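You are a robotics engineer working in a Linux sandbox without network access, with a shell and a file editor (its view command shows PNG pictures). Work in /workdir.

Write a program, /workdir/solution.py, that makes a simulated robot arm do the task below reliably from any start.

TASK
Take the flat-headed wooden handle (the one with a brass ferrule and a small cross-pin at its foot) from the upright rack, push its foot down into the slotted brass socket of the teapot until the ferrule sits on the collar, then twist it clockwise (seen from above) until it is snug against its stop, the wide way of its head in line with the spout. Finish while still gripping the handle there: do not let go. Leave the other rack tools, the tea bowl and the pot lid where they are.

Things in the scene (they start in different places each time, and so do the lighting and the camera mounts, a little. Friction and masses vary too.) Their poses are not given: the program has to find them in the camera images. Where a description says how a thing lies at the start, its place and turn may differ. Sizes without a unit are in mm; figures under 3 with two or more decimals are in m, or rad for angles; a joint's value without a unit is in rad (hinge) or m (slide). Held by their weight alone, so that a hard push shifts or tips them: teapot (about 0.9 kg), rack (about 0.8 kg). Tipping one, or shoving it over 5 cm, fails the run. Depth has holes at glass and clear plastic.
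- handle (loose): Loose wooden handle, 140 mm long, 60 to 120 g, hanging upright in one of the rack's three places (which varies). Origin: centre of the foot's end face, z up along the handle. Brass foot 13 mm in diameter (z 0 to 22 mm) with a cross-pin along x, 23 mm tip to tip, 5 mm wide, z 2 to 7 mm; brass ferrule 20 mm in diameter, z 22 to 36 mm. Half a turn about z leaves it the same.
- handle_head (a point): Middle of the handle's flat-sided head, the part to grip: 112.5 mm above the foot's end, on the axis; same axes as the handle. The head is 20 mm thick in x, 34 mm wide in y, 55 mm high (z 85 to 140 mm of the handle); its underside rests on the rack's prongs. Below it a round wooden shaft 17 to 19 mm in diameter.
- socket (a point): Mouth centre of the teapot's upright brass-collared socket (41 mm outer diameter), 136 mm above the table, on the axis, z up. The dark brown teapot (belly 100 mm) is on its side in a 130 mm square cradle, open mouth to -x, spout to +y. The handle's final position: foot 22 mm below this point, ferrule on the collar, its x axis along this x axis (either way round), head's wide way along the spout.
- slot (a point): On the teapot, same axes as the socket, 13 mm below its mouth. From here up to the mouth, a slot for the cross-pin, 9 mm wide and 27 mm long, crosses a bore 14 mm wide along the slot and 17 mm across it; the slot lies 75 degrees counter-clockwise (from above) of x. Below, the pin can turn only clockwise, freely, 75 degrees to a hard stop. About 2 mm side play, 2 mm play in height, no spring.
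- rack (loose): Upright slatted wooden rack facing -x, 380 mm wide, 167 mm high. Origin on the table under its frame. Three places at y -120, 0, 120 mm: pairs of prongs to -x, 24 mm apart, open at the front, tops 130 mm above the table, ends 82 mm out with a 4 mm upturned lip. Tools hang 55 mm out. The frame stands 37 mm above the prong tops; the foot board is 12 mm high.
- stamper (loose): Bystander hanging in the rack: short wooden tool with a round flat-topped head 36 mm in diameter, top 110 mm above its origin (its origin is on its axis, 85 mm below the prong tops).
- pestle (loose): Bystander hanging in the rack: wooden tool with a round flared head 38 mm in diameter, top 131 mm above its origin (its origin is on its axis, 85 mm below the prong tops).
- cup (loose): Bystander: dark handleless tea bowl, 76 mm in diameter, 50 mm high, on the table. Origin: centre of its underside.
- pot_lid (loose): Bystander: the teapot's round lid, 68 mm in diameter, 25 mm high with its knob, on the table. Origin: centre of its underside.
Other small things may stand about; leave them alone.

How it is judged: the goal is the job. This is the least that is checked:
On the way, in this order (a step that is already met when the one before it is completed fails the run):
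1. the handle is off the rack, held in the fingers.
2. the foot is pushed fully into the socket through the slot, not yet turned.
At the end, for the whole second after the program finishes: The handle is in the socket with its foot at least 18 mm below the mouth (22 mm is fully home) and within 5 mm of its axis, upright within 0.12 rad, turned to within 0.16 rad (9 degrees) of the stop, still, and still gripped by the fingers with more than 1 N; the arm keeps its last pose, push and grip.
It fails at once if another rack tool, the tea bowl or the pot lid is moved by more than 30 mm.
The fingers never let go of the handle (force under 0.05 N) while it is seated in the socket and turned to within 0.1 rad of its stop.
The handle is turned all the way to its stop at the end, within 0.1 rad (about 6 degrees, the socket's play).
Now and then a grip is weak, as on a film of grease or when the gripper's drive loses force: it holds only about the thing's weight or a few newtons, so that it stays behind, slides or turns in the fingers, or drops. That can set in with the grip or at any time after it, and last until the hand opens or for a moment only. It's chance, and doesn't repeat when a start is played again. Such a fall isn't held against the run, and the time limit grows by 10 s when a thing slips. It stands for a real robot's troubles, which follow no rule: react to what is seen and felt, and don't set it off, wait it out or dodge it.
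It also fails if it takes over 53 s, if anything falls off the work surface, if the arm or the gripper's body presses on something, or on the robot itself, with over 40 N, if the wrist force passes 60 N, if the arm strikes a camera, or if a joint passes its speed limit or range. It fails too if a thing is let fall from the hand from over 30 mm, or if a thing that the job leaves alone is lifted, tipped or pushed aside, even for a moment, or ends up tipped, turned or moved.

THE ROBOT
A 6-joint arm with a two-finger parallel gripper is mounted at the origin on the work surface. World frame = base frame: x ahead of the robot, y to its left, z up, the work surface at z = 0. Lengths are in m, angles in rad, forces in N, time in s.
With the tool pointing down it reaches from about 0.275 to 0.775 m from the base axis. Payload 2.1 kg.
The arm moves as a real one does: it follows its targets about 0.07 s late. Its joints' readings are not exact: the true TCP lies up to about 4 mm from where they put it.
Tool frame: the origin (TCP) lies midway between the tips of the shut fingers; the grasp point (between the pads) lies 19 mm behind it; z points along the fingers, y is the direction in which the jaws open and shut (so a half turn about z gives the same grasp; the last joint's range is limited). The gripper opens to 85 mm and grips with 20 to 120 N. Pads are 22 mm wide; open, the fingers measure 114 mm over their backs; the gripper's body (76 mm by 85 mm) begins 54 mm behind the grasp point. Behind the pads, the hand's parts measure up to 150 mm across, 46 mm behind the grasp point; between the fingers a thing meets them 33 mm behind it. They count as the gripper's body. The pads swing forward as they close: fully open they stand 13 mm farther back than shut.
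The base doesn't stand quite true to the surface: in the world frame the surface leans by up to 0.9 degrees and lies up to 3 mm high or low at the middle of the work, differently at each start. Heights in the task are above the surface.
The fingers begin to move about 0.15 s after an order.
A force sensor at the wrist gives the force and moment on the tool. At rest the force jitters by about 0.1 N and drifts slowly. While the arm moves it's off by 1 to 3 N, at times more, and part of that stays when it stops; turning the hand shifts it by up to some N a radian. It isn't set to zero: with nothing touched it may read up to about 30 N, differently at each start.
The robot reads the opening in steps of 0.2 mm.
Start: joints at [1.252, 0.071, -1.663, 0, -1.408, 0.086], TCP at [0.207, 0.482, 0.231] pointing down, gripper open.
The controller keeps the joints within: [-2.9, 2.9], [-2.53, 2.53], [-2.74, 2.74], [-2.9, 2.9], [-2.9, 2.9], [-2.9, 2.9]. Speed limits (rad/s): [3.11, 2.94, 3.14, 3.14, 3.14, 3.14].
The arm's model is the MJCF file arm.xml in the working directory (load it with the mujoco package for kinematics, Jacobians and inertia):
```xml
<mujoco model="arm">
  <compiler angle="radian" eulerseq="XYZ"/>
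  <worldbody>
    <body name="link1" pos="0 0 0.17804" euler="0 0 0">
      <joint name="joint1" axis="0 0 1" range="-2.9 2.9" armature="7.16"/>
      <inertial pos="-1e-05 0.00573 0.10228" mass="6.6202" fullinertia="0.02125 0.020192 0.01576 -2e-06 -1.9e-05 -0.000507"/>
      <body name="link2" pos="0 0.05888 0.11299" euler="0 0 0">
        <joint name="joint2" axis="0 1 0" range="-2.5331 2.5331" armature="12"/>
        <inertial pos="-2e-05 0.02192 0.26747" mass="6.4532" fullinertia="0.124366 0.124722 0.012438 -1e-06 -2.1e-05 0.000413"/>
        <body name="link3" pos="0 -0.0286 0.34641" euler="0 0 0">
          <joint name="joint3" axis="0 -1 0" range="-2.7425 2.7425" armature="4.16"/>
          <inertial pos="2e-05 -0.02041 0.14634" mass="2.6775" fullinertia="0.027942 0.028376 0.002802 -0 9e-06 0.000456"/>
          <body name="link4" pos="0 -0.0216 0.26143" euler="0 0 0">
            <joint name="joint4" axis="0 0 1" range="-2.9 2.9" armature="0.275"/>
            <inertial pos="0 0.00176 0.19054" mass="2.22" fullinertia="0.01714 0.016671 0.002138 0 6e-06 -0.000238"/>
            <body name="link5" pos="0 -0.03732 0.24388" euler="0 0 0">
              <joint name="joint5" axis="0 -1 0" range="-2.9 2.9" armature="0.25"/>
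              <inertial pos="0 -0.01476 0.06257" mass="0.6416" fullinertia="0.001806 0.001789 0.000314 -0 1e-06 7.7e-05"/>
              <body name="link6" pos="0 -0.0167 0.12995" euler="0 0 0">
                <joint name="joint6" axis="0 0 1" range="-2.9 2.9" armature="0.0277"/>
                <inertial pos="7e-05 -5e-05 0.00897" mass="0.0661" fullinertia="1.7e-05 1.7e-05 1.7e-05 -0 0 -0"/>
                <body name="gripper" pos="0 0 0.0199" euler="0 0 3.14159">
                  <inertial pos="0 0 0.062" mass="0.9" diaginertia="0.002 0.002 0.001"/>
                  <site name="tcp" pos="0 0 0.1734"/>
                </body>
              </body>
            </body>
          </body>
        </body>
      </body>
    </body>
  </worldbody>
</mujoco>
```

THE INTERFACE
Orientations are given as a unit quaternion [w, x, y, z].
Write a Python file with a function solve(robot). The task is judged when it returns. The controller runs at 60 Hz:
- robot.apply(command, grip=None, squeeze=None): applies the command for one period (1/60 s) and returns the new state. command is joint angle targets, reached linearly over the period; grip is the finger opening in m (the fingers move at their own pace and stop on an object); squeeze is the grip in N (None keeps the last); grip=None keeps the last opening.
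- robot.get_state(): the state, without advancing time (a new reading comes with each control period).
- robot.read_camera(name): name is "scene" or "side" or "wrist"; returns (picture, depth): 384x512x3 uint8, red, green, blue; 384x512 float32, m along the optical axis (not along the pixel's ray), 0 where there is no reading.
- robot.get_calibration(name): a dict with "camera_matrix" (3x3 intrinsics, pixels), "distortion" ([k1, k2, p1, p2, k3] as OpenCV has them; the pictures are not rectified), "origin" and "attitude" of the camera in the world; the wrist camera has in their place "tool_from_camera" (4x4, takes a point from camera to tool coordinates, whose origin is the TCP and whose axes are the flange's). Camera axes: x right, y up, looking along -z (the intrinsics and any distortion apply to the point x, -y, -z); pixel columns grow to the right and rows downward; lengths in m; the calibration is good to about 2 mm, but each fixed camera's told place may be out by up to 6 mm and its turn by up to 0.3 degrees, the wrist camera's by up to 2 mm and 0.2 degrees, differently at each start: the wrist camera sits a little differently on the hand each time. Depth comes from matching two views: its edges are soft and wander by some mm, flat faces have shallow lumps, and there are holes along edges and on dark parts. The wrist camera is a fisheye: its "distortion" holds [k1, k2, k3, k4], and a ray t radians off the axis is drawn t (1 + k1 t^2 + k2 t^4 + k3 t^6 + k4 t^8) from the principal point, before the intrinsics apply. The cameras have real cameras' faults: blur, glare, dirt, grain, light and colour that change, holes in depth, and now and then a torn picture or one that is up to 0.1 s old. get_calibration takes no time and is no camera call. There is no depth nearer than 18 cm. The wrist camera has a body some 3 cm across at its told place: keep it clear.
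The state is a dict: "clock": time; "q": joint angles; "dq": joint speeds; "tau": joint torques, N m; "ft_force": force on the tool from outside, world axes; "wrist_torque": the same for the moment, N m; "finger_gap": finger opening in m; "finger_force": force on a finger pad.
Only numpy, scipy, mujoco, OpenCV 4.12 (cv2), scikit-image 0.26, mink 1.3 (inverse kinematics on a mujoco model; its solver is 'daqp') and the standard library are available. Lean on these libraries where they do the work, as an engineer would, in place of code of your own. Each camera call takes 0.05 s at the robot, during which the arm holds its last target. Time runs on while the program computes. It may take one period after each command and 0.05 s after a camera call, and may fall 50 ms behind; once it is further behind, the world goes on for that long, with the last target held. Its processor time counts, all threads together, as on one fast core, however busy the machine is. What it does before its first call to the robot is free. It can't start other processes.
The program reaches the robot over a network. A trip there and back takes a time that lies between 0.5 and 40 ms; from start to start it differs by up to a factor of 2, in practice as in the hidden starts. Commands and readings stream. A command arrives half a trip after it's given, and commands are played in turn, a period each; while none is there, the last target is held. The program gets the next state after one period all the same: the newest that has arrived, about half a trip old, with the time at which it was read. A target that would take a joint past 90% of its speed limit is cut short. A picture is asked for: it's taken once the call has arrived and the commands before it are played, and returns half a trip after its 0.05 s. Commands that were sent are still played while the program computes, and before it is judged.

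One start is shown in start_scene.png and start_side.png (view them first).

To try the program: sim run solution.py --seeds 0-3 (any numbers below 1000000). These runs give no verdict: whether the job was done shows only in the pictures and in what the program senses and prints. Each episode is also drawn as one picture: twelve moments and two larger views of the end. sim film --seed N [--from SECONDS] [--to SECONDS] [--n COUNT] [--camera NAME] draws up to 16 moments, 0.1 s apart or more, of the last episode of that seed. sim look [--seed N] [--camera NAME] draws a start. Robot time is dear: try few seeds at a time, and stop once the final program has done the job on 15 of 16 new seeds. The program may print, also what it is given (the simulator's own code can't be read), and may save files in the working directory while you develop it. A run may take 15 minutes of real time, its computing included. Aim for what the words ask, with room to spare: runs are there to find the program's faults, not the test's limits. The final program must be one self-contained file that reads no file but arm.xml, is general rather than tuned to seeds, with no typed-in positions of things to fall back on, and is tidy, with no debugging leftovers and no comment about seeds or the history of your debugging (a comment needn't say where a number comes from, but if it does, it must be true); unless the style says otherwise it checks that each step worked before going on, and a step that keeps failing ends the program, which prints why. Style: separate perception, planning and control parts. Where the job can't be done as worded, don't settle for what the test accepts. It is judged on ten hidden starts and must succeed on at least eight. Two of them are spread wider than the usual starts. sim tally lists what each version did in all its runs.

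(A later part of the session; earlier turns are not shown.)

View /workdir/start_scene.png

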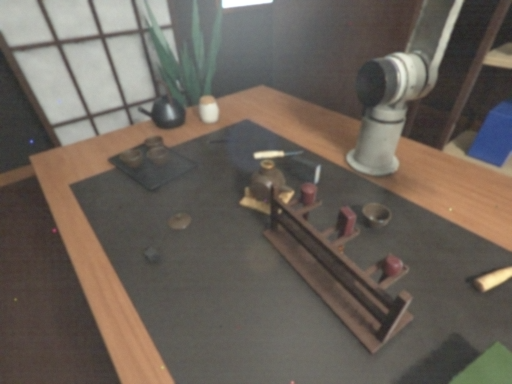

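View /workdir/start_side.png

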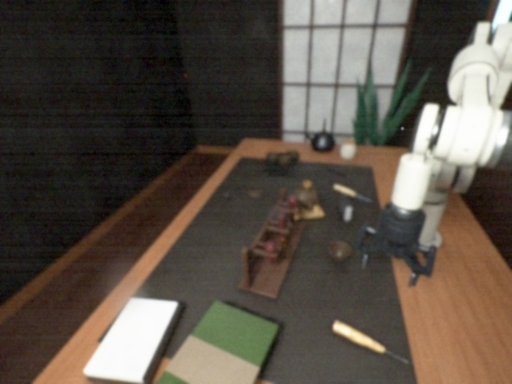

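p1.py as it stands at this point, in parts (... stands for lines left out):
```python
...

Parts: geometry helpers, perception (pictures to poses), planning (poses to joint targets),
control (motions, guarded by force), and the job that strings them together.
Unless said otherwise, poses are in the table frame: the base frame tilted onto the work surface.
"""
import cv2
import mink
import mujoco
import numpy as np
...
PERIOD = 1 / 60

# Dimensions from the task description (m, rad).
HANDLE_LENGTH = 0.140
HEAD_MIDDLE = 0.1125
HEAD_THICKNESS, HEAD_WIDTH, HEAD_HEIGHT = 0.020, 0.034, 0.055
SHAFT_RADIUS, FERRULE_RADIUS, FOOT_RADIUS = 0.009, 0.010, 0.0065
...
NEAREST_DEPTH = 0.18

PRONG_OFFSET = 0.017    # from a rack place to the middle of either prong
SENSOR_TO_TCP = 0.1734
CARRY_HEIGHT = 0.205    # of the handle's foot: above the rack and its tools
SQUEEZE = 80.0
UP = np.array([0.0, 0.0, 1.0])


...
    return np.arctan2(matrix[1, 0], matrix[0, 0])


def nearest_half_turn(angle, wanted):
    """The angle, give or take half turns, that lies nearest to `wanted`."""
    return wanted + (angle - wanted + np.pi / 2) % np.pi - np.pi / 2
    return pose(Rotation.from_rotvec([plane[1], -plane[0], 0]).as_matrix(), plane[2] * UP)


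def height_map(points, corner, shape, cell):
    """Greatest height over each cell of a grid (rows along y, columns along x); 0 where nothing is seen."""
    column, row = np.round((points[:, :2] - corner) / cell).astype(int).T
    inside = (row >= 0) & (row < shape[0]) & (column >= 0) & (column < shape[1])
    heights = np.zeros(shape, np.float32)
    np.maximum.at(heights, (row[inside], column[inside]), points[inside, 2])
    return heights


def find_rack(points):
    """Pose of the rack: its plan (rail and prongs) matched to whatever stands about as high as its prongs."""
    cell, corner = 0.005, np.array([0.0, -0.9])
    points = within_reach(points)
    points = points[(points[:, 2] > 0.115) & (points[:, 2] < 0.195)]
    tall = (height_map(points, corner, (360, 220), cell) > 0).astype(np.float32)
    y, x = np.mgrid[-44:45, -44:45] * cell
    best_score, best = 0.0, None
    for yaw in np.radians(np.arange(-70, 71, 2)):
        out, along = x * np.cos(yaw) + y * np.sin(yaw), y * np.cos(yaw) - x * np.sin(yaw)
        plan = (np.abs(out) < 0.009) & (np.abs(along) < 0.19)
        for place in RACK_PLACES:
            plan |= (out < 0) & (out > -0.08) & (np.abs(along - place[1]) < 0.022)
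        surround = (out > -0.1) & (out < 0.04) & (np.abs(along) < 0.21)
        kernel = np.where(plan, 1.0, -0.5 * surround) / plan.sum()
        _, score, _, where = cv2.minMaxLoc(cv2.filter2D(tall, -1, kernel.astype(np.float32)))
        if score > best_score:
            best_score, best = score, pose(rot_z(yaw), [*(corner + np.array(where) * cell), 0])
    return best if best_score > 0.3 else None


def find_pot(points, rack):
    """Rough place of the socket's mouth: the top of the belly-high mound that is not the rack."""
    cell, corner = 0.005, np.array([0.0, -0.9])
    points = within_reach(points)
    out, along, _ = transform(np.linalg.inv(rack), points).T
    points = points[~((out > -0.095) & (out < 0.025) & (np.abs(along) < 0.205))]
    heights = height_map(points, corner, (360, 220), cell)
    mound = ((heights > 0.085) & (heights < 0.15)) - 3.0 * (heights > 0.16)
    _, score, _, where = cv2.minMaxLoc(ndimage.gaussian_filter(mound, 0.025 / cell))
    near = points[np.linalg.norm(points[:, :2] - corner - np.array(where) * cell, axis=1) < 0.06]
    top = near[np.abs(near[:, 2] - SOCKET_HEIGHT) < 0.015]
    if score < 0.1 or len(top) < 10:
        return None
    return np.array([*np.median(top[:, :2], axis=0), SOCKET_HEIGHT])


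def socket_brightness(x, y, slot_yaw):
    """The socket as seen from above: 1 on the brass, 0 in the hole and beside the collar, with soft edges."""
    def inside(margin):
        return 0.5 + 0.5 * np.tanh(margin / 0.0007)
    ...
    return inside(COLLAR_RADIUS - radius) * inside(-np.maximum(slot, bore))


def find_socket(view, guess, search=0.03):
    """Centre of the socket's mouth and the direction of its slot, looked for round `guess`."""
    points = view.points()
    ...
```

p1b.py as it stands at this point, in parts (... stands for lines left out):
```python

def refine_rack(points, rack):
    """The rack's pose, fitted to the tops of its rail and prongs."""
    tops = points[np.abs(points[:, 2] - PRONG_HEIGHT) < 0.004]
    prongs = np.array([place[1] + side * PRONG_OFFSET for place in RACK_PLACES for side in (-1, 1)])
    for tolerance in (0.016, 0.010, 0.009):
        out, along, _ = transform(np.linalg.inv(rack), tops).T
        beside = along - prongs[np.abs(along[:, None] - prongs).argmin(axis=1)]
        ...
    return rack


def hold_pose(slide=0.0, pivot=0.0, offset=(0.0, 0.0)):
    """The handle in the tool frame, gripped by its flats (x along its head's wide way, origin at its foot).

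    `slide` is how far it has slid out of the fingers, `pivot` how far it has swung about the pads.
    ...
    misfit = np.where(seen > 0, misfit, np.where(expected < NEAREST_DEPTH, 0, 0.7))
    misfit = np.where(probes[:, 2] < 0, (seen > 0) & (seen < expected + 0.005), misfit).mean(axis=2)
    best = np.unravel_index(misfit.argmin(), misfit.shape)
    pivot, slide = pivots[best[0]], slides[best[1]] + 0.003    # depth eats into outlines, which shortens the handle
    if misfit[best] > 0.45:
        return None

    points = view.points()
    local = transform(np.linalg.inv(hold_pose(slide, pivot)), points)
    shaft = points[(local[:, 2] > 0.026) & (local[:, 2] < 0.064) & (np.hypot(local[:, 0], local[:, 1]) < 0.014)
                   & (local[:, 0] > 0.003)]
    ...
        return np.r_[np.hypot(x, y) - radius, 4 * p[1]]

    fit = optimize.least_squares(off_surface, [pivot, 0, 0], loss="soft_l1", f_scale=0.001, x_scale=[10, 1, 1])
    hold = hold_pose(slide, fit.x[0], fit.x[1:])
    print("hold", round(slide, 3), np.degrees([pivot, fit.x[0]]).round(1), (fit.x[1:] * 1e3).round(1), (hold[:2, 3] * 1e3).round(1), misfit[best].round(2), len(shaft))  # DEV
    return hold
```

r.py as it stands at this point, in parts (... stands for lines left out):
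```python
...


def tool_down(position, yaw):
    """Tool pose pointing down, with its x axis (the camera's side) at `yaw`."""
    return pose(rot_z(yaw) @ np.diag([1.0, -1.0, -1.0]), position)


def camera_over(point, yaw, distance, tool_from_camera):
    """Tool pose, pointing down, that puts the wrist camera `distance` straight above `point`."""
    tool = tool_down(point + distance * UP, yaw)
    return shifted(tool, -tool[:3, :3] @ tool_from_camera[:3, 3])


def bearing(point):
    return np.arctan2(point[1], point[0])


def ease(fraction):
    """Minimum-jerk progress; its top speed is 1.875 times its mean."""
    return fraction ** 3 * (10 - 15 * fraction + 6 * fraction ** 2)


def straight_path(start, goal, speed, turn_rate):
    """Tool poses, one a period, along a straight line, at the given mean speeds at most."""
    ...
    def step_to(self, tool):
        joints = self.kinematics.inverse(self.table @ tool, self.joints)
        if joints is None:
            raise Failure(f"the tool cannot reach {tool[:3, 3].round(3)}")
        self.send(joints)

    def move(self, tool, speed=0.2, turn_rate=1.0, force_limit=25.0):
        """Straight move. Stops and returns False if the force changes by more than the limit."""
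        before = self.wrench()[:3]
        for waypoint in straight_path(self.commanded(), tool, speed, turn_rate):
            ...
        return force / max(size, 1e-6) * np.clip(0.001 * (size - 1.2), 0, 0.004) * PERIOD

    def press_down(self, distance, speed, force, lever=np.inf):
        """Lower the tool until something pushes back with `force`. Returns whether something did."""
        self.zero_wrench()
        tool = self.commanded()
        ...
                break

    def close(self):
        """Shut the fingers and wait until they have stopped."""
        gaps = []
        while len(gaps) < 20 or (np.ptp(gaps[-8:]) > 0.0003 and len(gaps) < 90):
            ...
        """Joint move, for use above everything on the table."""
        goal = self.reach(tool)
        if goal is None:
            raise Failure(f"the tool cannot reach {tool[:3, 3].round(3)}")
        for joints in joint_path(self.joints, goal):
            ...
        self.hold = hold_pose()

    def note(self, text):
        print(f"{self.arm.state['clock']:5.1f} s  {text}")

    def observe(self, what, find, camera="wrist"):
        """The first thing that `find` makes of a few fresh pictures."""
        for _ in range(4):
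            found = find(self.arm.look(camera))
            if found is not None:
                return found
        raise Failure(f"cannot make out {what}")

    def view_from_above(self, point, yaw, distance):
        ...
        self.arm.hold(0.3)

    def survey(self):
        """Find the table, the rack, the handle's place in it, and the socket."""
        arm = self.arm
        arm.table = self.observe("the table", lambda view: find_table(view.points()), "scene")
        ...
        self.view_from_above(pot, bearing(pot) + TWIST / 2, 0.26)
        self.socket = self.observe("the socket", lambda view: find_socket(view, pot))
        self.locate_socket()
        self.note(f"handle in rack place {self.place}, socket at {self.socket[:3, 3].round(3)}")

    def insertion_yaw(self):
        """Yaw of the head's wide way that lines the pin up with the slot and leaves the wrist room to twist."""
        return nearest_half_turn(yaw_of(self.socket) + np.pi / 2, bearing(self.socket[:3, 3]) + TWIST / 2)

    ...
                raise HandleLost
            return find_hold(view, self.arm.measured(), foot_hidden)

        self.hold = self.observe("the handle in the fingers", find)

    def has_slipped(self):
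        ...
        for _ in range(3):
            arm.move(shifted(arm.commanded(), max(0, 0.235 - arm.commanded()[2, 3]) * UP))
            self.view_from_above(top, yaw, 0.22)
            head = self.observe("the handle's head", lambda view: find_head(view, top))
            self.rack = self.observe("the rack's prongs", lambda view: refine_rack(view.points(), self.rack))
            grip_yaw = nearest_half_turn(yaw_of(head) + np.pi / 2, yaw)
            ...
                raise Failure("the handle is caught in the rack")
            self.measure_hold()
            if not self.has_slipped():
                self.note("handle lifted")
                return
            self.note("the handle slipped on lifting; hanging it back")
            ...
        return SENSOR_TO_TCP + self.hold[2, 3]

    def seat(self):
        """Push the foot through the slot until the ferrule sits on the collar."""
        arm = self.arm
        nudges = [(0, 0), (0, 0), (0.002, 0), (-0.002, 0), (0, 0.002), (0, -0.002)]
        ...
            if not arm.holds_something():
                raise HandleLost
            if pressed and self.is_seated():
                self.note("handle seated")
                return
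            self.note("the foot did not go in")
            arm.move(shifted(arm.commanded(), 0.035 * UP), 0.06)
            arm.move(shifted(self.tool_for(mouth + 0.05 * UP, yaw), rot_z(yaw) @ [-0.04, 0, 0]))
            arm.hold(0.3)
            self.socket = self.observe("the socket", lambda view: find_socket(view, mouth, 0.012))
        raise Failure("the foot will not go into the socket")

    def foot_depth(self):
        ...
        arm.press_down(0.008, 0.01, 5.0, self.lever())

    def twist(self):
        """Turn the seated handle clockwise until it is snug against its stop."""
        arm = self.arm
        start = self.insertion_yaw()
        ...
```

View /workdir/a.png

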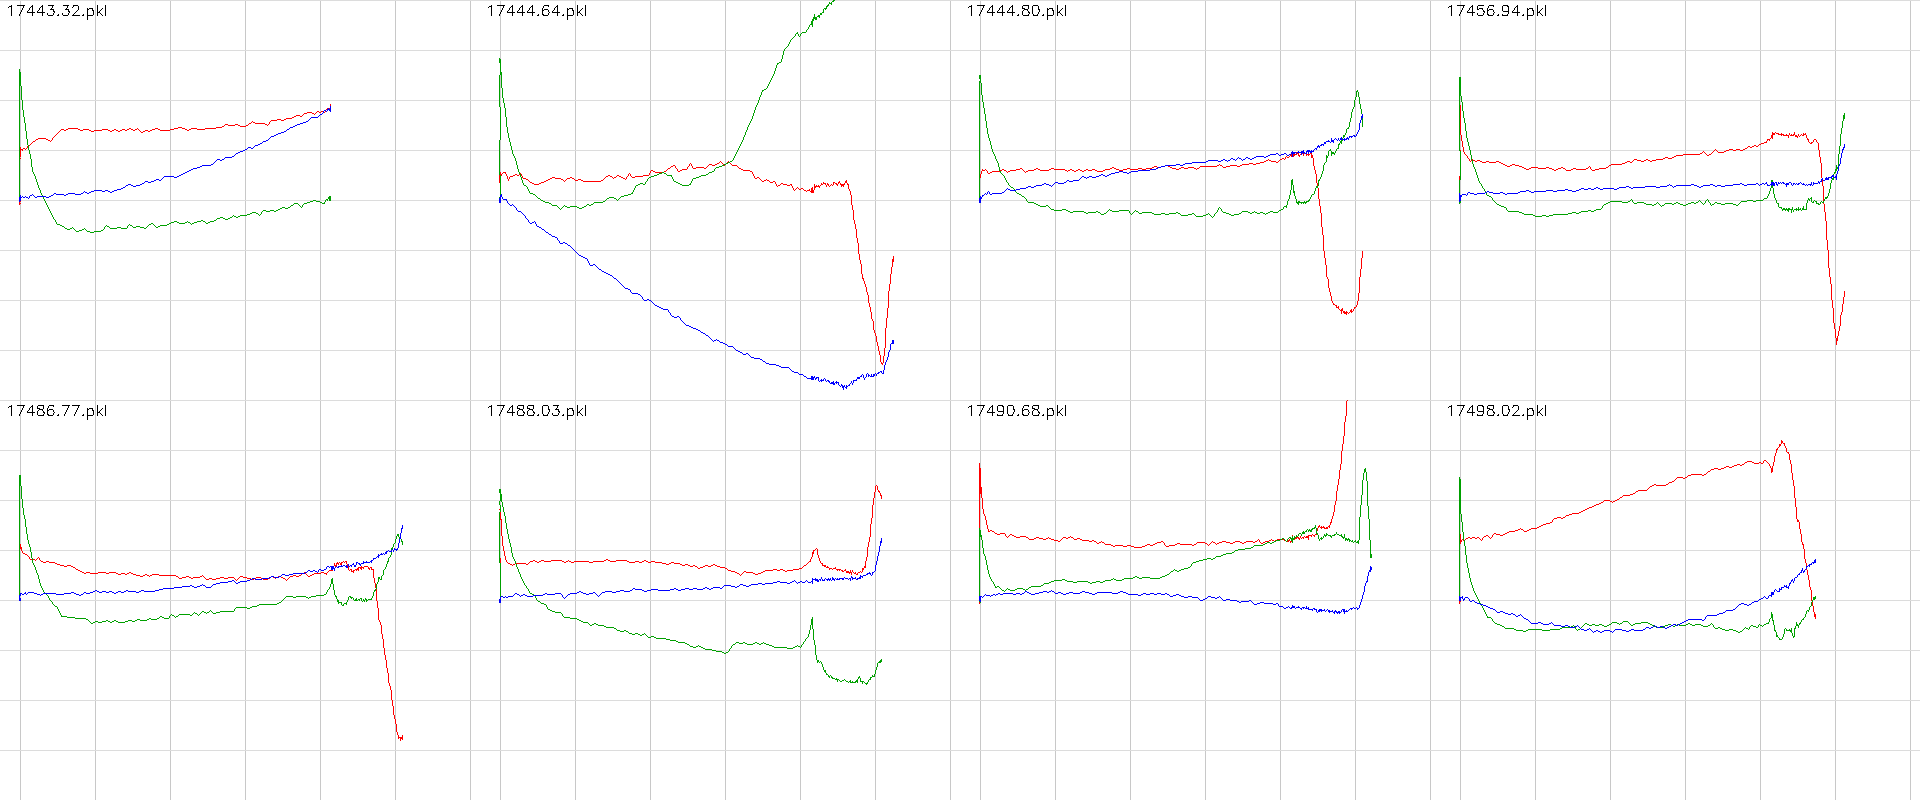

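```bash
cd /workdir; python - <<'E'
import re
p1=open('p1.py').read(); p1b=open('p1b.py').read()
s=p1+p1b
s='\n'.join(l for l in s.split('\n') if not l.endswith('# DEV'))
s=s.replace('''Unless said otherwise, poses are in the table frame: the base frame tilted onto the work surface.
''','''Unless said otherwise, poses are in the table frame: the base frame tilted onto the work surface.
The handle's frame here has its origin at the foot, z along it and x the wide way of its head.
The socket's frame here has its origin at the mouth and x along the slot.
''')
s=s.replace('SENSOR_TO_TCP = 0.1734\n','')
s=s.replace('HANDLE_LENGTH = 0.140\n','HANDLE_LENGTH = 0.140\n')
s=s.replace('''SQUEEZE = 80.0
''','''TRAVEL_HEIGHT = 0.235   # of the empty hand's fingertips
SQUEEZE = 80.0
OPENING = 0.05
''')
s=s.replace('''def height_map(points, corner, shape, cell):
    """Greatest height over each cell of a grid (rows along y, columns along x); 0 where nothing is seen."""
    column, row = np.round((points[:, :2] - corner) / cell).astype(int).T
    inside = (row >= 0) & (row < shape[0]) & (column >= 0) & (column < shape[1])
    heights = np.zeros(shape, np.float32)
    np.maximum.at(heights, (row[inside], column[inside]), points[inside, 2])
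    return heights
''','''class HeightMap:
    """Greatest height seen over each cell of a grid on the table (rows along y, columns along x)."""

    CELL, CORNER, SHAPE = 0.005, np.array([0.0, -0.85]), (340, 180)

    def __init__(self, points):
        self.heights = np.zeros(self.SHAPE, np.float32)
        np.maximum.at(self.heights, self.cells(points), points[:, 2].astype(np.float32))

    def cells(self, points):
        column, row = np.round((points[:, :2] - self.CORNER) / self.CELL).astype(int).T
        return row.clip(0, self.SHAPE[0] - 1), column.clip(0, self.SHAPE[1] - 1)

    def place(self, column_and_row):
        return self.CORNER + np.array(column_and_row) * self.CELL

    def around(self, points):
        """Greatest height in and next to each point's cell."""
        return ndimage.maximum_filter(self.heights, 3)[self.cells(points)]
''')
a=s.index('def find_rack'); b=s.index('def socket_brightness')
s=s[:a]+'''def find_rack(points):
    """Rough pose of the rack: its plan (rail and prongs) matched to whatever stands about as high as its prongs."""
    points = within_reach(points)
    grid = HeightMap(points[(points[:, 2] > 0.115) & (points[:, 2] < 0.195)])
    tall = (grid.heights > 0).astype(np.float32)
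    y, x = np.mgrid[-44:45, -44:45] * grid.CELL
    best_score, best = 0.3, None
    for yaw in np.radians(np.arange(-72, 73, 3)):
        out, along = x * np.cos(yaw) + y * np.sin(yaw), y * np.cos(yaw) - x * np.sin(yaw)
        plan = (np.abs(out) < 0.009) & (np.abs(along) < 0.19)
        for place in RACK_PLACES:
            plan |= (out < 0) & (out > -0.08) & (np.abs(along - place[1]) < 0.022)
        surround = (out > -0.1) & (out < 0.04) & (np.abs(along) < 0.21)
        kernel = np.where(plan, 1.0, -0.5 * surround) / plan.sum()
        _, score, _, where = cv2.minMaxLoc(cv2.filter2D(tall, -1, kernel.astype(np.float32)))
        if score > best_score:
            best_score, best = score, pose(rot_z(yaw), [*grid.place(where), 0])
    return best


'''+s[s.index('def refine_rack'):s.index('def hold_pose')].replace('''    """The rack's pose, fitted to the tops of its rail and prongs."""
''','''    """The rack's pose, fitted to the tops of its rail and prongs."""
    if rack is None:
        return None
''')+'''def find_pot(points, rack):
    """Rough place of the socket's mouth: the top of the collar-high mound that is not the rack."""
    points = within_reach(points)
    out, along, _ = transform(np.linalg.inv(rack), points).T
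    points = points[~((out > -0.095) & (out < 0.025) & (np.abs(along) < 0.205))]
    grid = HeightMap(points)
    collar_high = np.abs(grid.heights - SOCKET_HEIGHT) < 0.012
    mound = 1.0 * (grid.heights > 0.085) - 4.0 * (grid.heights > 0.16)
    scores = ndimage.gaussian_filter(mound, 0.025 / grid.CELL) * ndimage.binary_dilation(collar_high, iterations=3)
    _, score, _, where = cv2.minMaxLoc(scores)
    near = points[np.linalg.norm(points[:, :2] - grid.place(where), axis=1) < 0.05]
    top = near[np.abs(near[:, 2] - SOCKET_HEIGHT) < 0.012]
    if score < 0.1 or len(top) < 10:
        return None
    return np.array([*np.median(top[:, :2], axis=0), SOCKET_HEIGHT])


'''+s[b:s.index('def refine_rack')]+s[s.index('def hold_pose'):]
s=s.replace('''gripped by its flats (x along its head's wide way, origin at its foot).''','''gripped from above by its flats.''')
s=s.replace("""    pivot, slide = pivots[best[0]], slides[best[1]] + 0.003    # depth eats into outlines, which shortens the handle
    if misfit[best] > 0.45:
        return None
""","""    if misfit[best] > 0.45:
        return None
    pivot = pivots[best[0]]
    slide = slides[best[1]] + 0.003    # depth eats into outlines, which makes the handle look shorter
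""").replace('''    hold = hold_pose(slide, fit.x[0], fit.x[1:])
    return hold
''','''    return hold_pose(slide, fit.x[0], fit.x[1:])
''')
s=s.rstrip()+'''


def handle_distance(points):
    """Signed distance from points in the handle's frame to its surface."""
    x, y, z = np.abs(points[:, 0]), np.abs(points[:, 1]), points[:, 2]
    radius = np.hypot(x, y)

    def solid(low, high, *beyond_sides):
        beyond = np.array([np.maximum(low - z, z - high), *beyond_sides])
        return np.linalg.norm(np.maximum(beyond, 0), axis=0) + np.minimum(beyond.max(axis=0), 0)

    return np.min([solid(0.085, HANDLE_LENGTH, x - HEAD_WIDTH / 2, y - HEAD_THICKNESS / 2),
                   solid(0.025, 0.1, radius - SHAFT_RADIUS),
                   solid(0.022, 0.036, radius - FERRULE_RADIUS),
                   solid(0.0, 0.03, radius - FOOT_RADIUS),
                   solid(0.002, 0.007, x - 0.0025, y - 0.0115)], axis=0)


def fit_handle(points, guess, may_turn=True):
    """The handle's pose that fits `points` best near `guess`, and the share of them that lie on it."""
    points = points[::1 + len(points) // 500]

    def placed(p):
        return guess @ pose(Rotation.from_rotvec(p[3:]).as_matrix(), p[:3])

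    def misfit(p):
        stiffness = np.repeat([0.2, 0.01 if may_turn else 10.0], 3)
        return np.r_[handle_distance(transform(np.linalg.inv(placed(p)), points)), stiffness * p]

    fit = optimize.least_squares(misfit, np.zeros(6), loss="cauchy", f_scale=0.0015, max_nfev=25,
                                 x_scale=np.repeat([0.001, 0.02], 3))
    return placed(fit.x), np.mean(np.abs(fit.fun[:-6]) < 0.002)


def find_fallen(view, before):
    """Pose of the handle lying on the table: the largest low thing that the height map `before` does not have."""
    points = within_reach(view.points())
    points = points[(points[:, 2] > 0.007) & (points[:, 2] < 0.06)]
    points = points[points[:, 2] > before.around(points) + 0.004]
    grid = HeightMap(points)
    patches, count = ndimage.label(ndimage.binary_dilation(grid.heights > 0))
    if count == 0:
        return None
    patch = patches[grid.cells(points)]
    points = points[patch == np.bincount(patch).argmax()]
    if len(points) < 150:
        return None

    centre = points.mean(axis=0)
    axis = np.linalg.svd((points - centre)[:, :2], full_matrices=False)[2][0]
    fits = []
    for along in (np.r_[axis, 0], -np.r_[axis, 0]):
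        foot = centre + (np.percentile((points - centre) @ along, 99) - HANDLE_LENGTH) * along
        for wide_way, height in ((np.cross(UP, along), HEAD_THICKNESS / 2), (UP, HEAD_WIDTH / 2)):
            lying = pose(np.c_[wide_way, np.cross(along, wide_way), along], [*foot[:2], height])
            fits.append(fit_handle(points, lying))
    handle, share = max(fits, key=lambda fit: fit[1])
    length = np.ptp(transform(np.linalg.inv(handle), points)[:, 2])
    return handle if share > 0.6 and length > 0.08 else None


def find_slanted_hold(view, tool, expected):
    """How the handle sits in the fingers after being picked off the table, fitted to its foot and ferrule."""
    points = transform(np.linalg.inv(tool), view.points())
    points = points[handle_distance(transform(np.linalg.inv(expected), points)) < 0.009]
    if len(points) < 60:
        return None
    hold, share = fit_handle(points, expected, may_turn=False)
    return hold if share > 0.5 else None


def stands_in_socket(view, socket):
    """Whether something as tall as the seated handle rises over the socket."""
    points = transform(np.linalg.inv(socket), view.points())
    over = (np.hypot(points[:, 0], points[:, 1]) < 0.03) & (points[:, 2] > 0.08) & (points[:, 2] < 0.15)
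    return over.sum() > 50

'''
open('q1.py','w').write(s)
E
cat > q2.py <<'E'

# ---------------------------------------------------------------- planning

class Kinematics:
    """Forward and inverse kinematics of the TCP."""

    def __init__(self):
        model = mujoco.MjModel.from_xml_path("arm.xml")
        self.configuration = mink.Configuration(model)
        self.task = mink.FrameTask("tcp", "site", position_cost=1.0, orientation_cost=0.3)
        self.limits = [mink.ConfigurationLimit(model, min_distance_from_limits=0.03)]
        self.table = np.eye(4)    # the table frame in the base frame

    def forward(self, joints):
        self.configuration.update(joints)
        return np.linalg.inv(self.table) @ self.configuration.get_transform_frame_to_world("tcp", "site").as_matrix()

    def inverse(self, tool, start):
        """Joints near `start` that reach a tool pose, or None."""
        self.configuration.update(start)
        self.task.set_target(mink.SE3.from_matrix(self.table @ tool))
        for _ in range(20):
            step = mink.solve_ik(self.configuration, [self.task], 1.0, "daqp", 1e-5, limits=self.limits)
            self.configuration.integrate_inplace(step * min(1.0, 0.5 / (np.abs(step).max() + 1e-9)), 1.0)
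            error = self.task.compute_error(self.configuration)
            if np.linalg.norm(error[:3]) < 2e-5 and np.linalg.norm(error[3:]) < 2e-4:
                return self.configuration.q
        return None

    def reach(self, tool):
        """Elbow-up joints for a tool pose, with the wrist not folded back on the forearm, or None."""
        heading = bearing(transform(tool, [0, 0, -0.32]))
        spin = wrapped(heading - yaw_of(tool))
        for roll, bend in ((0, -1.3), (1, -1.3), (-1, -1.3), (0, 0.6)):
            start = np.array([heading, 0.3, -1.5, roll, bend, np.clip(spin, -2.8, 2.8)])
            joints = self.inverse(tool, start)
            if joints is not None and joints[2] < -0.3 and abs(joints[4]) < 2.2:
                return joints
        return None

    def can_lower(self, tool, height):
        """Whether the tool can come straight down from `height` above a pose without a joint whipping round."""
        joints = self.reach(shifted(tool, height * UP))
        for above in np.linspace(height, 0, int(height / 0.02) + 2):
            following = None if joints is None else self.inverse(shifted(tool, above * UP), joints)
            if following is None or np.abs(following - joints).max() > 0.16 or abs(following[4]) > 2.2:
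                return False
            joints = following
        return True

    def travel_path(self, start, goal, tips):
        """Joint targets, one a period, on a path that leans the arm back so that `tips` (tool frame) do not dip."""
        def lowest(joints):
            return transform(self.forward(joints), tips)[:, 2].min()

        def path(shares, lean):
            return start + np.outer(shares, goal - start) - np.outer(np.sin(np.pi * shares), [0, lean, 0, 0, 0, 0])

        floor = min(lowest(start), lowest(goal), TRAVEL_HEIGHT) - 0.005
        for lean in np.arange(0, 0.8, 0.05):
            if all(lowest(joints) > floor for joints in path(np.linspace(0.1, 0.9, 9), lean)):
                break
        else:
            raise Failure("there is no path clear of the things on the table")
        turn = np.abs(goal - start) + [0, 2 * lean, 0, 0, 0, 0]
        duration = max((turn / [0.9, 0.8, 0.8, 1.2, 1.2, 1.3]).max(), 1.2 * np.sqrt(turn[:5].max()), 0.3)
        return path(eased_shares(duration), lean)


def eased_shares(duration):
    """Minimum-jerk progress from 0 to 1, one value a period; its top speed is 1.875 times its mean."""
    count = int(np.ceil(duration / PERIOD))
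    time = np.arange(1, count + 1) / count
    return time ** 3 * (10 - 15 * time + 6 * time ** 2)


def straight_path(start, goal, speed):
    """Tool poses, one a period, along a straight line, at a mean speed of `speed` and 1 rad/s at most."""
    travel = goal[:3, 3] - start[:3, 3]
    turn = Rotation.from_matrix(goal[:3, :3] @ start[:3, :3].T).as_rotvec()
    distance = np.linalg.norm(travel)
    for share in eased_shares(max(distance / speed, np.linalg.norm(turn), 2.2 * np.sqrt(distance), 0.1)):
        yield pose(Rotation.from_rotvec(share * turn).as_matrix() @ start[:3, :3], start[:3, 3] + share * travel)


def tool_down(position, yaw):
    """Tool pose pointing down, with its x axis (the camera's side) at `yaw`."""
    return pose(rot_z(yaw) @ np.diag([1.0, -1.0, -1.0]), position)


def camera_over(point, yaw, distance, tool_from_camera):
    """Tool pose, pointing down, that puts the wrist camera `distance` straight above `point`."""
    tool = tool_down(point + distance * UP, yaw)
    return shifted(tool, -tool[:3, :3] @ tool_from_camera[:3, 3])


def tool_for(hold, foot, yaw):
    """Tool pose that stands the handle, held as `hold`, upright with its foot at `foot`."""
    return pose(rot_z(yaw), foot) @ np.linalg.inv(hold)


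def insertion_yaw(socket):
    """Yaw of the head's wide way that lines the pin up with the slot and leaves the wrist room to twist."""
    return nearest_half_turn(yaw_of(socket) + np.pi / 2, bearing(socket[:3, 3]) + TWIST / 2)


def hand_is_clear(tool, opening, obstacles):
    """Whether boxes round the fingers, knuckles, body, camera and wrist lie above a height map."""
    boxes = [((-0.011, opening / 2, -0.05), (0.011, opening / 2 + 0.015, -0.008)),
             ((-0.02, 0, -0.09), (0.02, 0.07, -0.055)),
             ((-0.04, 0, -0.17), (0.04, 0.045, -0.073)),
             ((0.06, 0, -0.16), (0.1, 0.03, -0.125)),
             ((-0.055, 0, -0.37), (0.055, 0.055, -0.17))]
    half = np.vstack([np.stack(np.meshgrid(*np.linspace(low, high, 8).T), axis=-1).reshape(-1, 3)
                      for low, high in boxes])
    points = transform(tool, np.r_[half, half * [1, -1, 1]])
    return np.all(points[:, 2] > obstacles.around(points))


def slanted_grasp(handle, slant):
    """Tool pose that takes a lying handle by its head, leaning by `slant` toward the head's end."""
    along = handle[:3, 2]
    upper = max((sign * handle[:3, i] for i in (0, 1) for sign in (1, -1)), key=lambda side: side[2])
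    z = -np.cos(slant) * upper - np.sin(slant) * along
    x = np.sin(slant) * upper - np.cos(slant) * along
    middle = transform(handle, HEAD_MIDDLE * UP)
    tool = pose(np.c_[x, np.cross(z, x), z], middle + PAD_SETBACK * z)
    fingertip = transform(tool, [[-0.011, -0.03, 0], [-0.011, 0.03, 0]])[:, 2].min()
    return shifted(tool, max(0.0, 0.003 - fingertip) * upper)


def plan_pickup(kinematics, handle, socket, obstacles):
    """A grasp on the fallen handle with which it can be stood in the socket, and its yaw there; or None."""
    for slant in np.radians([50, 60, 40, 30, 15, 0]):
        grasp = slanted_grasp(handle, slant)
        if not (hand_is_clear(grasp, OPENING, obstacles) and kinematics.can_lower(grasp, TRAVEL_HEIGHT)):
            continue
        hold = np.linalg.inv(grasp) @ handle
        options = []
        for yaw in insertion_yaw(socket) + np.array([0, np.pi]):
            seated = tool_for(hold, socket[:3, 3] - SOCKET_DEPTH * UP, yaw)
            if hand_is_clear(seated, OPENING, obstacles) and kinematics.can_lower(seated, 0.1):
                options.append((np.abs(kinematics.reach(shifted(seated, 0.1 * UP))
                                       - kinematics.reach(shifted(grasp, TRAVEL_HEIGHT * UP))).max(), yaw))
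        if options:
            return grasp, min(options)[1]
    return None


# ----------------------------------------------------------------- control

def torque_rise(angles, torques):
    """How far the latest torque lies above the trend of the turn before it; the sensor drifts as the hand turns."""
    angles, torques = np.array(angles), np.array(torques)
    earlier = (angles < angles[-1] - 0.035) & (angles > angles[-1] - 0.14)
    if angles[-1] < 0.1 or earlier.sum() < 4:
        return 0.0
    trend = np.polyfit(angles[earlier], torques[earlier], 1)
    return np.mean(torques[-2:] - np.polyval(trend, angles[-2:]))


class Arm:
    """Moves the robot and reads its senses."""

    def __init__(self, robot, kinematics):
        self.robot, self.kinematics = robot, kinematics
        self.calibrations = {name: robot.get_calibration(name) for name in ("scene", "side", "wrist")}
        self.lenses = {name: Lens(calibration) for name, calibration in self.calibrations.items()}
        self.tool_from_camera = np.asarray(self.calibrations["wrist"]["tool_from_camera"])
        self.state = robot.get_state()
        self.joints = np.array(self.state["q"])

    def commanded(self):
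        return self.kinematics.forward(self.joints)

    def measured(self):
        return self.kinematics.forward(self.state["q"])

    def look(self, name="wrist"):
        picture, depth = self.robot.read_camera(name)
        self.state = self.robot.get_state()
        if name == "wrist":
            camera = self.measured() @ self.tool_from_camera
        else:
            calibration = self.calibrations[name]
            attitude = Rotation.from_quat(calibration["attitude"], scalar_first=True).as_matrix()
            camera = np.linalg.inv(self.kinematics.table) @ pose(attitude, calibration["origin"])
        return View(picture, depth, self.lenses[name], camera)

    def send(self, joints, **hand):
        self.joints = joints
        self.state = self.robot.apply(joints, **hand)

    def wait(self, seconds, **hand):
        for _ in range(max(1, round(seconds / PERIOD))):
            self.send(self.joints, **hand)

    def resting_force(self):
        readings = []
        for _ in range(6):
            self.send(self.joints)
            readings.append(self.state["ft_force"])
        return np.mean(readings, axis=0)

    def step_to(self, tool):
        joints = self.kinematics.inverse(tool, self.joints)
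        if joints is None:
            raise Failure(f"the tool cannot reach {tool[:3, 3].round(3)}")
        self.send(joints)

    def travel(self, tool, carried=(0.0, 0.0, 0.0)):
        """Joint move above everything on the table; `carried` is the far end of what is held (tool frame)."""
        goal = self.kinematics.reach(tool)
        if goal is None:
            raise Failure(f"the tool cannot reach {tool[:3, 3].round(3)}")
        for joints in self.kinematics.travel_path(self.joints, goal, np.array([np.zeros(3), carried])):
            self.send(joints)

    def move(self, tool, speed=0.2, force_limit=25.0):
        """Straight move. Stops and returns False if the force changes by more than the limit."""
        before = np.array(self.state["ft_force"])
        for waypoint in straight_path(self.commanded(), tool, speed):
            self.step_to(waypoint)
            if np.linalg.norm(self.state["ft_force"] - before) > force_limit:
                self.send(np.array(self.state["q"]))
                return False
        return True

    def rise_to(self, height, speed=0.2):
        tool = self.commanded()
        return tool[2, 3] >= height or self.move(shifted(tool, (height - tool[2, 3]) * UP), speed)

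    def give_way(self, resting):
        """This period's sideways step that eases a side force."""
        force = (self.state["ft_force"] - resting) * [1, 1, 0]
        size = np.linalg.norm(force)
        return force / max(size, 1e-6) * np.clip(0.0015 * (size - 2.0), 0, 0.004) * PERIOD

    def press_down(self, distance, speed, force):
        """Lower the tool until something pushes back with `force`. Returns whether something did."""
        resting, tool = self.resting_force(), self.commanded()
        for _ in range(int(distance / (speed * PERIOD))):
            tool = shifted(tool, self.give_way(resting) - speed * PERIOD * UP)
            self.step_to(tool)
            if self.state["ft_force"][2] - resting[2] > force:
                self.wait(0.15)
                return True
        return False

    def twist(self, angle, rate, yielding=False):
        """Turn the downward tool clockwise until it meets a stop (returns True), its grip gives, or `angle` is done."""
        resting, start = self.resting_force(), self.commanded()
        angles, torques, drift, turned = [], [], np.zeros(3), 0.0
        while turned < angle and self.grip_is_firm():
            turned += PERIOD * min(rate, 0.1 + 2 * np.sqrt(min(turned, angle - turned)))
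            if yielding:
                drift = np.clip(drift + self.give_way(resting), -0.002, 0.002)
            self.step_to(pose(rot_z(-turned) @ start[:3, :3], start[:3, 3] + drift))
            angles.append(turned)
            torques.append(self.state["wrist_torque"][2])
            if torque_rise(angles, torques) > 0.07:
                return True
        return False

    def open(self):
        for _ in range(60):
            self.wait(PERIOD, grip=OPENING)
            if abs(self.state["finger_gap"] - OPENING) < 0.003:
                return
        raise Failure("the fingers do not open")

    def close(self):
        """Shut the fingers and wait until they have stopped."""
        gaps = []
        while len(gaps) < 24 or (np.ptp(gaps[-8:]) > 0.0003 and len(gaps) < 90):
            self.wait(PERIOD, grip=0.0, squeeze=SQUEEZE)
            gaps.append(self.state["finger_gap"])

    def check_holding(self):
        if self.state["finger_gap"] < 0.008:
            raise HandleLost

    def grip_is_firm(self, width=HEAD_THICKNESS):
        """The pads lie flat on the head and press about as hard as they were told to."""
        return abs(self.state["finger_gap"] - width) < 0.002 and self.state["finger_force"] > 0.5 * SQUEEZE

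E
cat > q3.py <<'E'

# --------------------------------------------------------------------- job

class Job:
    def __init__(self, arm):
        self.arm = arm
        self.rack = self.place = self.socket = None
        self.survey_views = []     # the table as it was, to tell a fallen handle from the other things on it
        self.hold = hold_pose()    # the handle in the tool frame
        self.slanted = False       # whether it is held as it was picked off the table

    def run(self):
        self.survey()
        step = self.fetch_from_rack
        for _ in range(4):
            try:
                step()
                self.twist()
                return
            except HandleLost:
                self.note("the handle is out of the fingers")
                step = self.search()
        raise Failure("the handle keeps slipping away")

    def note(self, text):
        print(f"{self.arm.state['clock']:5.1f} s  {text}")

    # Looking

    def observe(self, what, find, cameras=("wrist",) * 4):
        """The first thing that `find` makes of a few fresh pictures."""
        for camera in cameras:
            found = find(self.arm.look(camera))
            if found is not None:
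                return found
        raise Failure(f"cannot make out {what}")

    def view_from_above(self, point, yaw, distance):
        self.arm.rise_to(TRAVEL_HEIGHT - 0.015)
        self.arm.travel(camera_over(point, yaw, distance, self.arm.tool_from_camera))
        self.arm.wait(0.35)

    def survey(self):
        """Find the table, the rack, the handle's place in it, and the socket."""
        arm, kinematics = self.arm, self.arm.kinematics
        fixed = ("scene", "side") * 2
        kinematics.table = self.observe("the table", lambda view: find_table(view.points()), fixed)
        rack = self.observe("the rack", lambda view: find_rack(view.points()), fixed)
        from_afar = arm.look("scene").points()

        self.view_from_above(transform(rack, RACK_PLACES[1]), yaw_of(rack), 0.42)
        kinematics.table = kinematics.table @ self.observe("the table", lambda view: find_table(view.points()))
        self.rack = self.observe("the rack", lambda view: refine_rack(view.points(), find_rack(view.points())))
        self.place = self.observe("the handle", lambda view: find_handle_place(view, self.rack))
        pot = self.observe("the teapot", lambda view: find_pot(np.r_[from_afar, view.points()], self.rack))
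        self.survey_views.append(arm.look())

        self.view_from_above(pot, bearing(pot) + TWIST / 2, 0.26)
        self.socket = self.observe("the socket", lambda view: find_socket(view, pot))
        self.survey_views.append(arm.look())
        # With the hand turned as it will be to insert, the camera's errors on socket and handle cancel.
        self.view_from_above(self.socket[:3, 3], insertion_yaw(self.socket), 0.23)
        self.measure_socket()
        self.note(f"handle in rack place {self.place}, socket at {self.socket[:3, 3].round(3)}")

    def measure_socket(self):
        self.socket = self.observe("the socket", lambda view: find_socket(view, self.socket[:3, 3], 0.015))

    def measure_hold(self, foot_hidden=False):
        """Update the hold from the wrist camera; a slip counts only if most of three pictures show it."""
        def find(view):
            self.arm.check_holding()
            if self.slanted:
                return find_slanted_hold(view, self.arm.measured(), self.hold)
            return find_hold(view, self.arm.measured(), foot_hidden)

        self.hold = self.observe("the handle in the fingers", find)
        if self.slanted:
            return
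        if self.has_moved_in_hand():
            holds = [self.hold] + [self.observe("the handle in the fingers", find) for _ in range(2)]
            self.hold = sorted(holds, key=slide_of)[1]
        if not self.has_moved_in_hand():
            self.hold = hold_pose(offset=self.hold[:2, 3])

    def has_moved_in_hand(self):
        return not -0.007 < slide_of(self.hold) < 0.004 or np.arccos(-self.hold[2, 2]) > 0.04

    # Taking the handle

    def fetch_from_rack(self):
        self.take_from_rack()
        self.seat(insertion_yaw(self.socket))

    def grip_from_above(self, top, yaw):
        """Grip the upright handle, whose top is near `top`, by its flats. Returns whether the grip is good."""
        arm = self.arm
        self.hold, self.slanted = hold_pose(), False
        arm.wait(PERIOD, grip=OPENING)
        self.view_from_above(top, yaw, 0.22)
        head = self.observe("the handle's head", lambda view: find_head(view, top))
        if top[2] < CARRY_HEIGHT:
            self.rack = self.observe("the rack", lambda view: refine_rack(view.points(), self.rack))
        grasp = tool_down(head[:3, 3] - PAD_SETBACK * UP, nearest_half_turn(yaw_of(head) + np.pi / 2, yaw))
        if arm.move(shifted(grasp, 0.06 * UP)) and arm.move(grasp, 0.1, force_limit=10):
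            arm.wait(0.1)
            arm.close()
            if arm.grip_is_firm():
                return True
        self.note("no good grip on the head")
        arm.open()
        arm.rise_to(top[2] + 0.03)
        return False

    def take_from_rack(self):
        """Grip the head and draw the handle up out of the prongs; hang it back and grip afresh if it slips."""
        arm, place = self.arm, RACK_PLACES[self.place]
        top = transform(self.rack, place) + (PRONG_HEIGHT + HEAD_HEIGHT) * UP
        wrist = np.clip(insertion_yaw(self.socket) - bearing(self.socket[:3, 3]), -1.1, 1.1)
        yaw = nearest_half_turn(yaw_of(self.rack) + np.pi / 2, bearing(top) + wrist)
        for _ in range(3):
            if not self.grip_from_above(top, yaw):
                continue
            # The ferrule passes between the prongs with 2 mm to spare, so the handle is centred first.
            grasp = arm.commanded()
            off_centre = transform(np.linalg.inv(self.rack), grasp[:3, 3])[1] - place[1]
            hanging = shifted(grasp, -np.clip(off_centre, -0.003, 0.003) * self.rack[:3, 1])
            foot = transform(hanging, self.hold[:3, 3])
            arm.move(shifted(hanging, 0.008 * UP))
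            if arm.move(shifted(hanging, (CARRY_HEIGHT - foot[2]) * UP), 0.13, force_limit=12):
                self.measure_hold()
                if arm.grip_is_firm() and not self.has_moved_in_hand():
                    self.note("handle lifted")
                    return
            self.note("the handle slipped or caught on the way up; hanging it back")
            arm.move(tool_for(self.hold, foot + 0.01 * UP, yaw_of(grasp)), 0.1, force_limit=10)
            arm.press_down(0.018, 0.02, 4.0)
            arm.open()
        raise Failure("cannot get the handle out of the rack with a firm grip")

    # Seating it

    def seat(self, yaw):
        """Push the foot through the slot until the ferrule sits on the collar."""
        arm = self.arm
        arm.travel(tool_for(self.hold, [*self.socket[:2, 3], CARRY_HEIGHT], yaw), self.hold[:3, 3])
        self.measure_hold()
        nudges = 0.002 * np.array([(0, 0), (0, 0), (1, 0), (-1, 0), (0, 1), (0, -1)])
        for attempt, nudge in enumerate(nudges):
            if attempt > 0 or self.slanted:
                # Stand aside, away from the camera, to see the whole socket past the foot.
                aside = -0.03 * rot_z(yaw_of(arm.commanded()))[:, 0]
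                arm.move(tool_for(self.hold, self.socket[:3, 3] + 0.045 * UP + aside, yaw))
                arm.wait(0.35)
                self.measure_socket()
                yaw = nearest_half_turn(insertion_yaw(self.socket), yaw)
            mouth = transform(self.socket, [*nudge, 0])
            arm.move(tool_for(self.hold, mouth + 0.028 * UP, yaw), force_limit=10)
            self.measure_hold()
            if arm.move(tool_for(self.hold, mouth + 0.006 * UP, yaw), 0.04, force_limit=8):
                arm.wait(0.15)
                pressed = arm.press_down(0.006 + SOCKET_DEPTH + self.room_to_slide() + 0.005, 0.015, 6.0)
                arm.check_holding()
                if pressed and self.is_seated():
                    self.note("handle seated")
                    return
            self.note("the foot did not go in")
            arm.move(shifted(arm.commanded(), (max(0.0, self.foot_depth()) + 0.03) * UP), 0.06)
        raise Failure("the foot will not go into the socket")

    def foot_depth(self):
        return self.socket[2, 3] - (self.arm.measured() @ self.hold)[2, 3]

    def room_to_slide(self):
        """How far a push could drive the handle back into the hand."""
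        return PALM_CLEARANCE + (0.0 if self.slanted else slide_of(self.hold))

    def is_seated(self):
        """Whether the foot is home, allowing for the handle's having been pushed back into the hand."""
        if self.foot_depth() < SOCKET_DEPTH - 0.007:
            return False
        if self.foot_depth() - self.room_to_slide() < 0.007:
            self.measure_hold(foot_hidden=True)
        return self.foot_depth() > SOCKET_DEPTH / 2

    # Twisting it

    def turned(self):
        return wrapped(insertion_yaw(self.socket) - yaw_of(self.arm.commanded()))

    def twist(self):
        """Turn the seated handle clockwise until it is snug against its stop."""
        arm = self.arm
        if self.has_moved_in_hand() or not arm.grip_is_firm() or abs(self.foot_depth() - SOCKET_DEPTH) > 0.0035:
            self.note("the handle slipped in the fingers")
            self.grip_afresh(self.turned())
        for _ in range(3):
            stopped = arm.twist(TWIST - 0.28 - self.turned(), 0.8)
            if not stopped:
                arm.wait(0.1)
                stopped = arm.twist(TWIST + 0.2 - self.turned(), 0.15, yielding=True)
            arm.wait(0.3)
            angle = f"{np.degrees(self.turned()):.0f} degrees"
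            if not arm.grip_is_firm():
                self.note(f"the grip gave after {angle}")
                self.grip_afresh(min(self.turned(), TWIST / 2))
            elif self.turned() < TWIST - 0.1:
                self.note(f"the handle jammed after {angle}")
                self.grip_afresh(0.0)
            elif stopped:
                self.note(f"done: snug against the stop after {angle}")
                return
            else:
                raise Failure(f"no stop felt in {angle}; the teapot may be turning with the handle")
        raise Failure("the handle will not turn to its stop")

    def grip_afresh(self, turned):
        """Turn the seated handle back to `turned`, well off its stop, let it stand, grip it anew and press it home."""
        arm = self.arm
        tool = arm.commanded()
        arm.move(pose(rot_z(self.turned() - turned) @ tool[:3, :3], tool[:3, 3]))
        arm.wait(0.1)
        arm.open()
        self.hold = hold_pose(offset=(0, np.clip(self.hold[1, 3], -0.002, 0.002)))
        home = self.socket[:3, 3] - SOCKET_DEPTH * UP
        arm.move(tool_for(self.hold, home, insertion_yaw(self.socket) - turned), 0.05, force_limit=10)
        arm.wait(0.1)
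        arm.close()
        self.press_home()

    def press_home(self):
        self.arm.check_holding()
        if not self.arm.press_down(0.012, 0.01, 5.0):
            raise Failure("the handle does not rest on the collar")

    # Getting it back

    def search(self):
        """Look for the lost handle. Returns the step that gets it from where it is into the socket."""
        arm = self.arm
        arm.open()
        arm.rise_to(0.3)
        before = HeightMap(np.vstack([view.points() for view in self.survey_views]))
        place, pot = transform(self.rack, RACK_PLACES[self.place]), self.socket[:3, 3] * [1, 1, 0]
        for spot in ((place + pot) / 2, pot, place, (place + pot) * 0.6):
            self.view_from_above(spot, bearing(spot), 0.47)
            view = arm.look()
            if stands_in_socket(view, self.socket):
                return self.take_in_socket
            hanging = find_handle_place(view, self.rack)
            if hanging is not None:
                self.place = hanging
                return self.fetch_from_rack
            handle = find_fallen(view, before)
            if handle is not None:
                return lambda: self.fetch_from_table(handle, before)
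        raise Failure("cannot find the handle again")

    def take_in_socket(self):
        """Grip the handle that stands in the socket."""
        top = self.socket[:3, 3] + (HANDLE_LENGTH - SOCKET_DEPTH) * UP
        if not any(self.grip_from_above(top, insertion_yaw(self.socket) - TWIST / 4) for _ in range(3)):
            raise Failure("cannot grip the handle in the socket")
        self.press_home()

    def fetch_from_table(self, handle, before):
        """Pick the fallen handle up with the hand aslant, stand it in the socket, and grip it anew from above."""
        arm = self.arm
        self.note("picking the handle off the table")
        middle = transform(handle, HANDLE_LENGTH / 2 * UP)
        self.view_from_above(middle, bearing(middle), 0.37)
        handle = self.observe("the fallen handle", lambda view: find_fallen(view, before))
        points = arm.look().points()
        others = points[(points[:, 2] > 0.006) & (handle_distance(transform(np.linalg.inv(handle), points)) > 0.008)]
        plan = plan_pickup(arm.kinematics, handle, self.socket, HeightMap(within_reach(others)))
        if plan is None:
            raise Failure("the handle lies where the hand cannot take it")
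        grasp, yaw = plan

        arm.travel(shifted(grasp, TRAVEL_HEIGHT * UP))
        arm.move(shifted(grasp, 0.03 * UP))
        arm.move(shifted(grasp, 0.006 * UP), 0.05, force_limit=8)
        arm.wait(0.1)
        if arm.press_down(0.006, 0.015, 5.0):
            arm.move(shifted(arm.commanded(), 0.004 * UP))
        arm.close()
        arm.check_holding()
        self.hold, self.slanted = np.linalg.inv(arm.commanded()) @ handle, True
        arm.rise_to(TRAVEL_HEIGHT, 0.15)
        self.measure_hold()
        self.seat(yaw)

        arm.open()
        arm.move(arm.commanded() @ pose(np.eye(3), -0.04 * UP))
        arm.rise_to(0.29)
        self.take_in_socket()


def solve(robot):
    kinematics = Kinematics()
    job = Job(Arm(robot, kinematics))
    try:
        job.run()
    except Failure as failure:
        job.note(f"giving up: {failure}")
E
python - <<'E'
s=open('/workdir/q1.py').read()
s=s.replace('''def nearest_half_turn(''','''def bearing(point):
    return np.arctan2(point[1], point[0])


def wrapped(angle):
    return (angle + np.pi) % (2 * np.pi) - np.pi


def nearest_half_turn(''')
open('/workdir/solution.py','w').write(s+open('/workdir/q2.py').read()+open('/workdir/q3.py').read())
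E
cat >> harness.py <<'E'
def _show(name,fmt):
    f=globals()[name]
    def g(*a,**k):
        r=f(*a,**k); print('     .',name,None if r is None else fmt(r)); return r
    globals()[name]=g
_pp=lambda r:f"{(r[:3,3]*1e3).round(1)} yaw {np.degrees(yaw_of(r)):.1f}"
_show('find_socket',_pp);_show('find_head',_pp);_show('find_fallen',lambda r:r[:3].round(3).tolist());_show('find_slanted_hold',_pp)
_show('find_hold',lambda r:f"slide {slide_of(r)*1e3:.1f} pivot {np.degrees(np.arcsin(r[0,2])):.1f} foot {(r[:2,3]*1e3).round(1)}")
_show('plan_pickup',lambda r:f"tool z {r[0][:3,2].round(2)} at {r[0][:3,3].round(3)} yaw {r[1]:.2f}")
_note=Job.note
def _note2(self,t):
    global JOB; JOB=self; mark(t); _note(self,t)
    if 'seated' in t or 'not go' in t or 'done' in t: print('     . depth',round(self.foot_depth()*1e3,1))
    if 'done' in t or 'giving' in t: self.arm.look(); self.arm.look('scene')
Job.note=_note2
E
cat > mk.sh <<'E'
cat solution.py harness.py $1 > r.py
E
mv data/run_* old/
cat > t2.py <<'E'
import pickle,glob,time
from solution import *
k=Kinematics()
for f in sorted(glob.glob('old/run_17*')):
    L=pickle.load(open(f,'rb')); V=[View(p[1],p[2],Lens(L['cal'][p[0]]),p[3]) for p in L['pics'][:6]]
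    t=time.process_time(); r0=find_rack(V[1].points()); t=time.process_time()-t
    r=refine_rack(V[4].points(),find_rack(V[4].points()))
    print(r0[:2,3],r[:2,3].round(3),np.degrees([yaw_of(r0),yaw_of(r)]).round(1),find_pot(np.r_[V[1].points(),V[4].points()],r).round(3),find_pot(V[1].points(),r).round(3),round(t,2))
# reach coverage for fallen handles
rng=np.random.default_rng(0);ok=0;ts=[];sl=[]
for i in range(60):
    a=rng.uniform(-np.pi,np.pi);al=np.array([np.cos(a),np.sin(a),0]);edge=i%4==0;w=UP if edge else np.cross(UP,al)
    h=pose(np.c_[w,np.cross(al,w),al],np.array([rng.uniform(.38,.68),rng.uniform(-.3,.3),.017 if edge else .01])-.07*al)
    s=pose(rot_z(rng.uniform(.8,1.8)),[rng.uniform(.4,.58),rng.uniform(-.32,-.1),.136])
    t=time.process_time();p=plan_pickup(k,h,s,HeightMap(np.zeros((1,3))));ts.append(time.process_time()-t);ok+=p is not None
    sl.append(None if p is None else round(np.degrees(np.arccos(-p[0][2,2]))))
print(ok,np.mean(ts),max(ts),sl)
E
python t2.py
```

```text
[0.55  0.145] [0.542 0.139] [9.  9.3] [ 0.488 -0.184  0.136] [ 0.497 -0.183  0.136] 1.22
[0.635 0.155] [0.635 0.152] [6.  4.9] [ 0.567 -0.153  0.136] [ 0.57  -0.154  0.136] 1.15
[0.65  0.135] [0.648 0.128] [12.  11.4] [ 0.467 -0.129  0.136] [ 0.467 -0.129  0.136] 1.21
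[0.65  0.205] [0.648 0.2  ] [6.  4.3] [ 0.462 -0.28   0.136] [ 0.468 -0.279  0.136] 1.28
[0.65 0.14] [0.651 0.132] [15.  15.3] [ 0.421 -0.208  0.136] [ 0.42  -0.207  0.136] 1.39
[0.625 0.17 ] [0.617 0.165] [-18.  -19.2] [ 0.423 -0.229  0.136] [ 0.428 -0.227  0.136] 1.37
[0.655 0.255] [0.658 0.248] [3.  3.5] [ 0.426 -0.312  0.136] [ 0.426 -0.308  0.136] 1.38
[0.645 0.135] [0.64 0.13] [12.  11.5] [ 0.443 -0.264  0.136] [ 0.45  -0.263  0.136] 1.21
53 0.07160739136666644 0.28078587899999974 [50, 30, 50, 40, None, 50, 0, 50, 40, 50, None, 50, None, 50, 30, 30, 50, 50, 30, 50, 50, 30, 50, 30, None, 50, 50, 0, 50, 50, 50, 15, None, 30, None, 50, 50, 30, 50, 50, 60, 50, 30, 50, 50, 50, 50, 50, 0, None, 30, 0, 50, 50, 50, 30, 50, 50, 15, 50]
```

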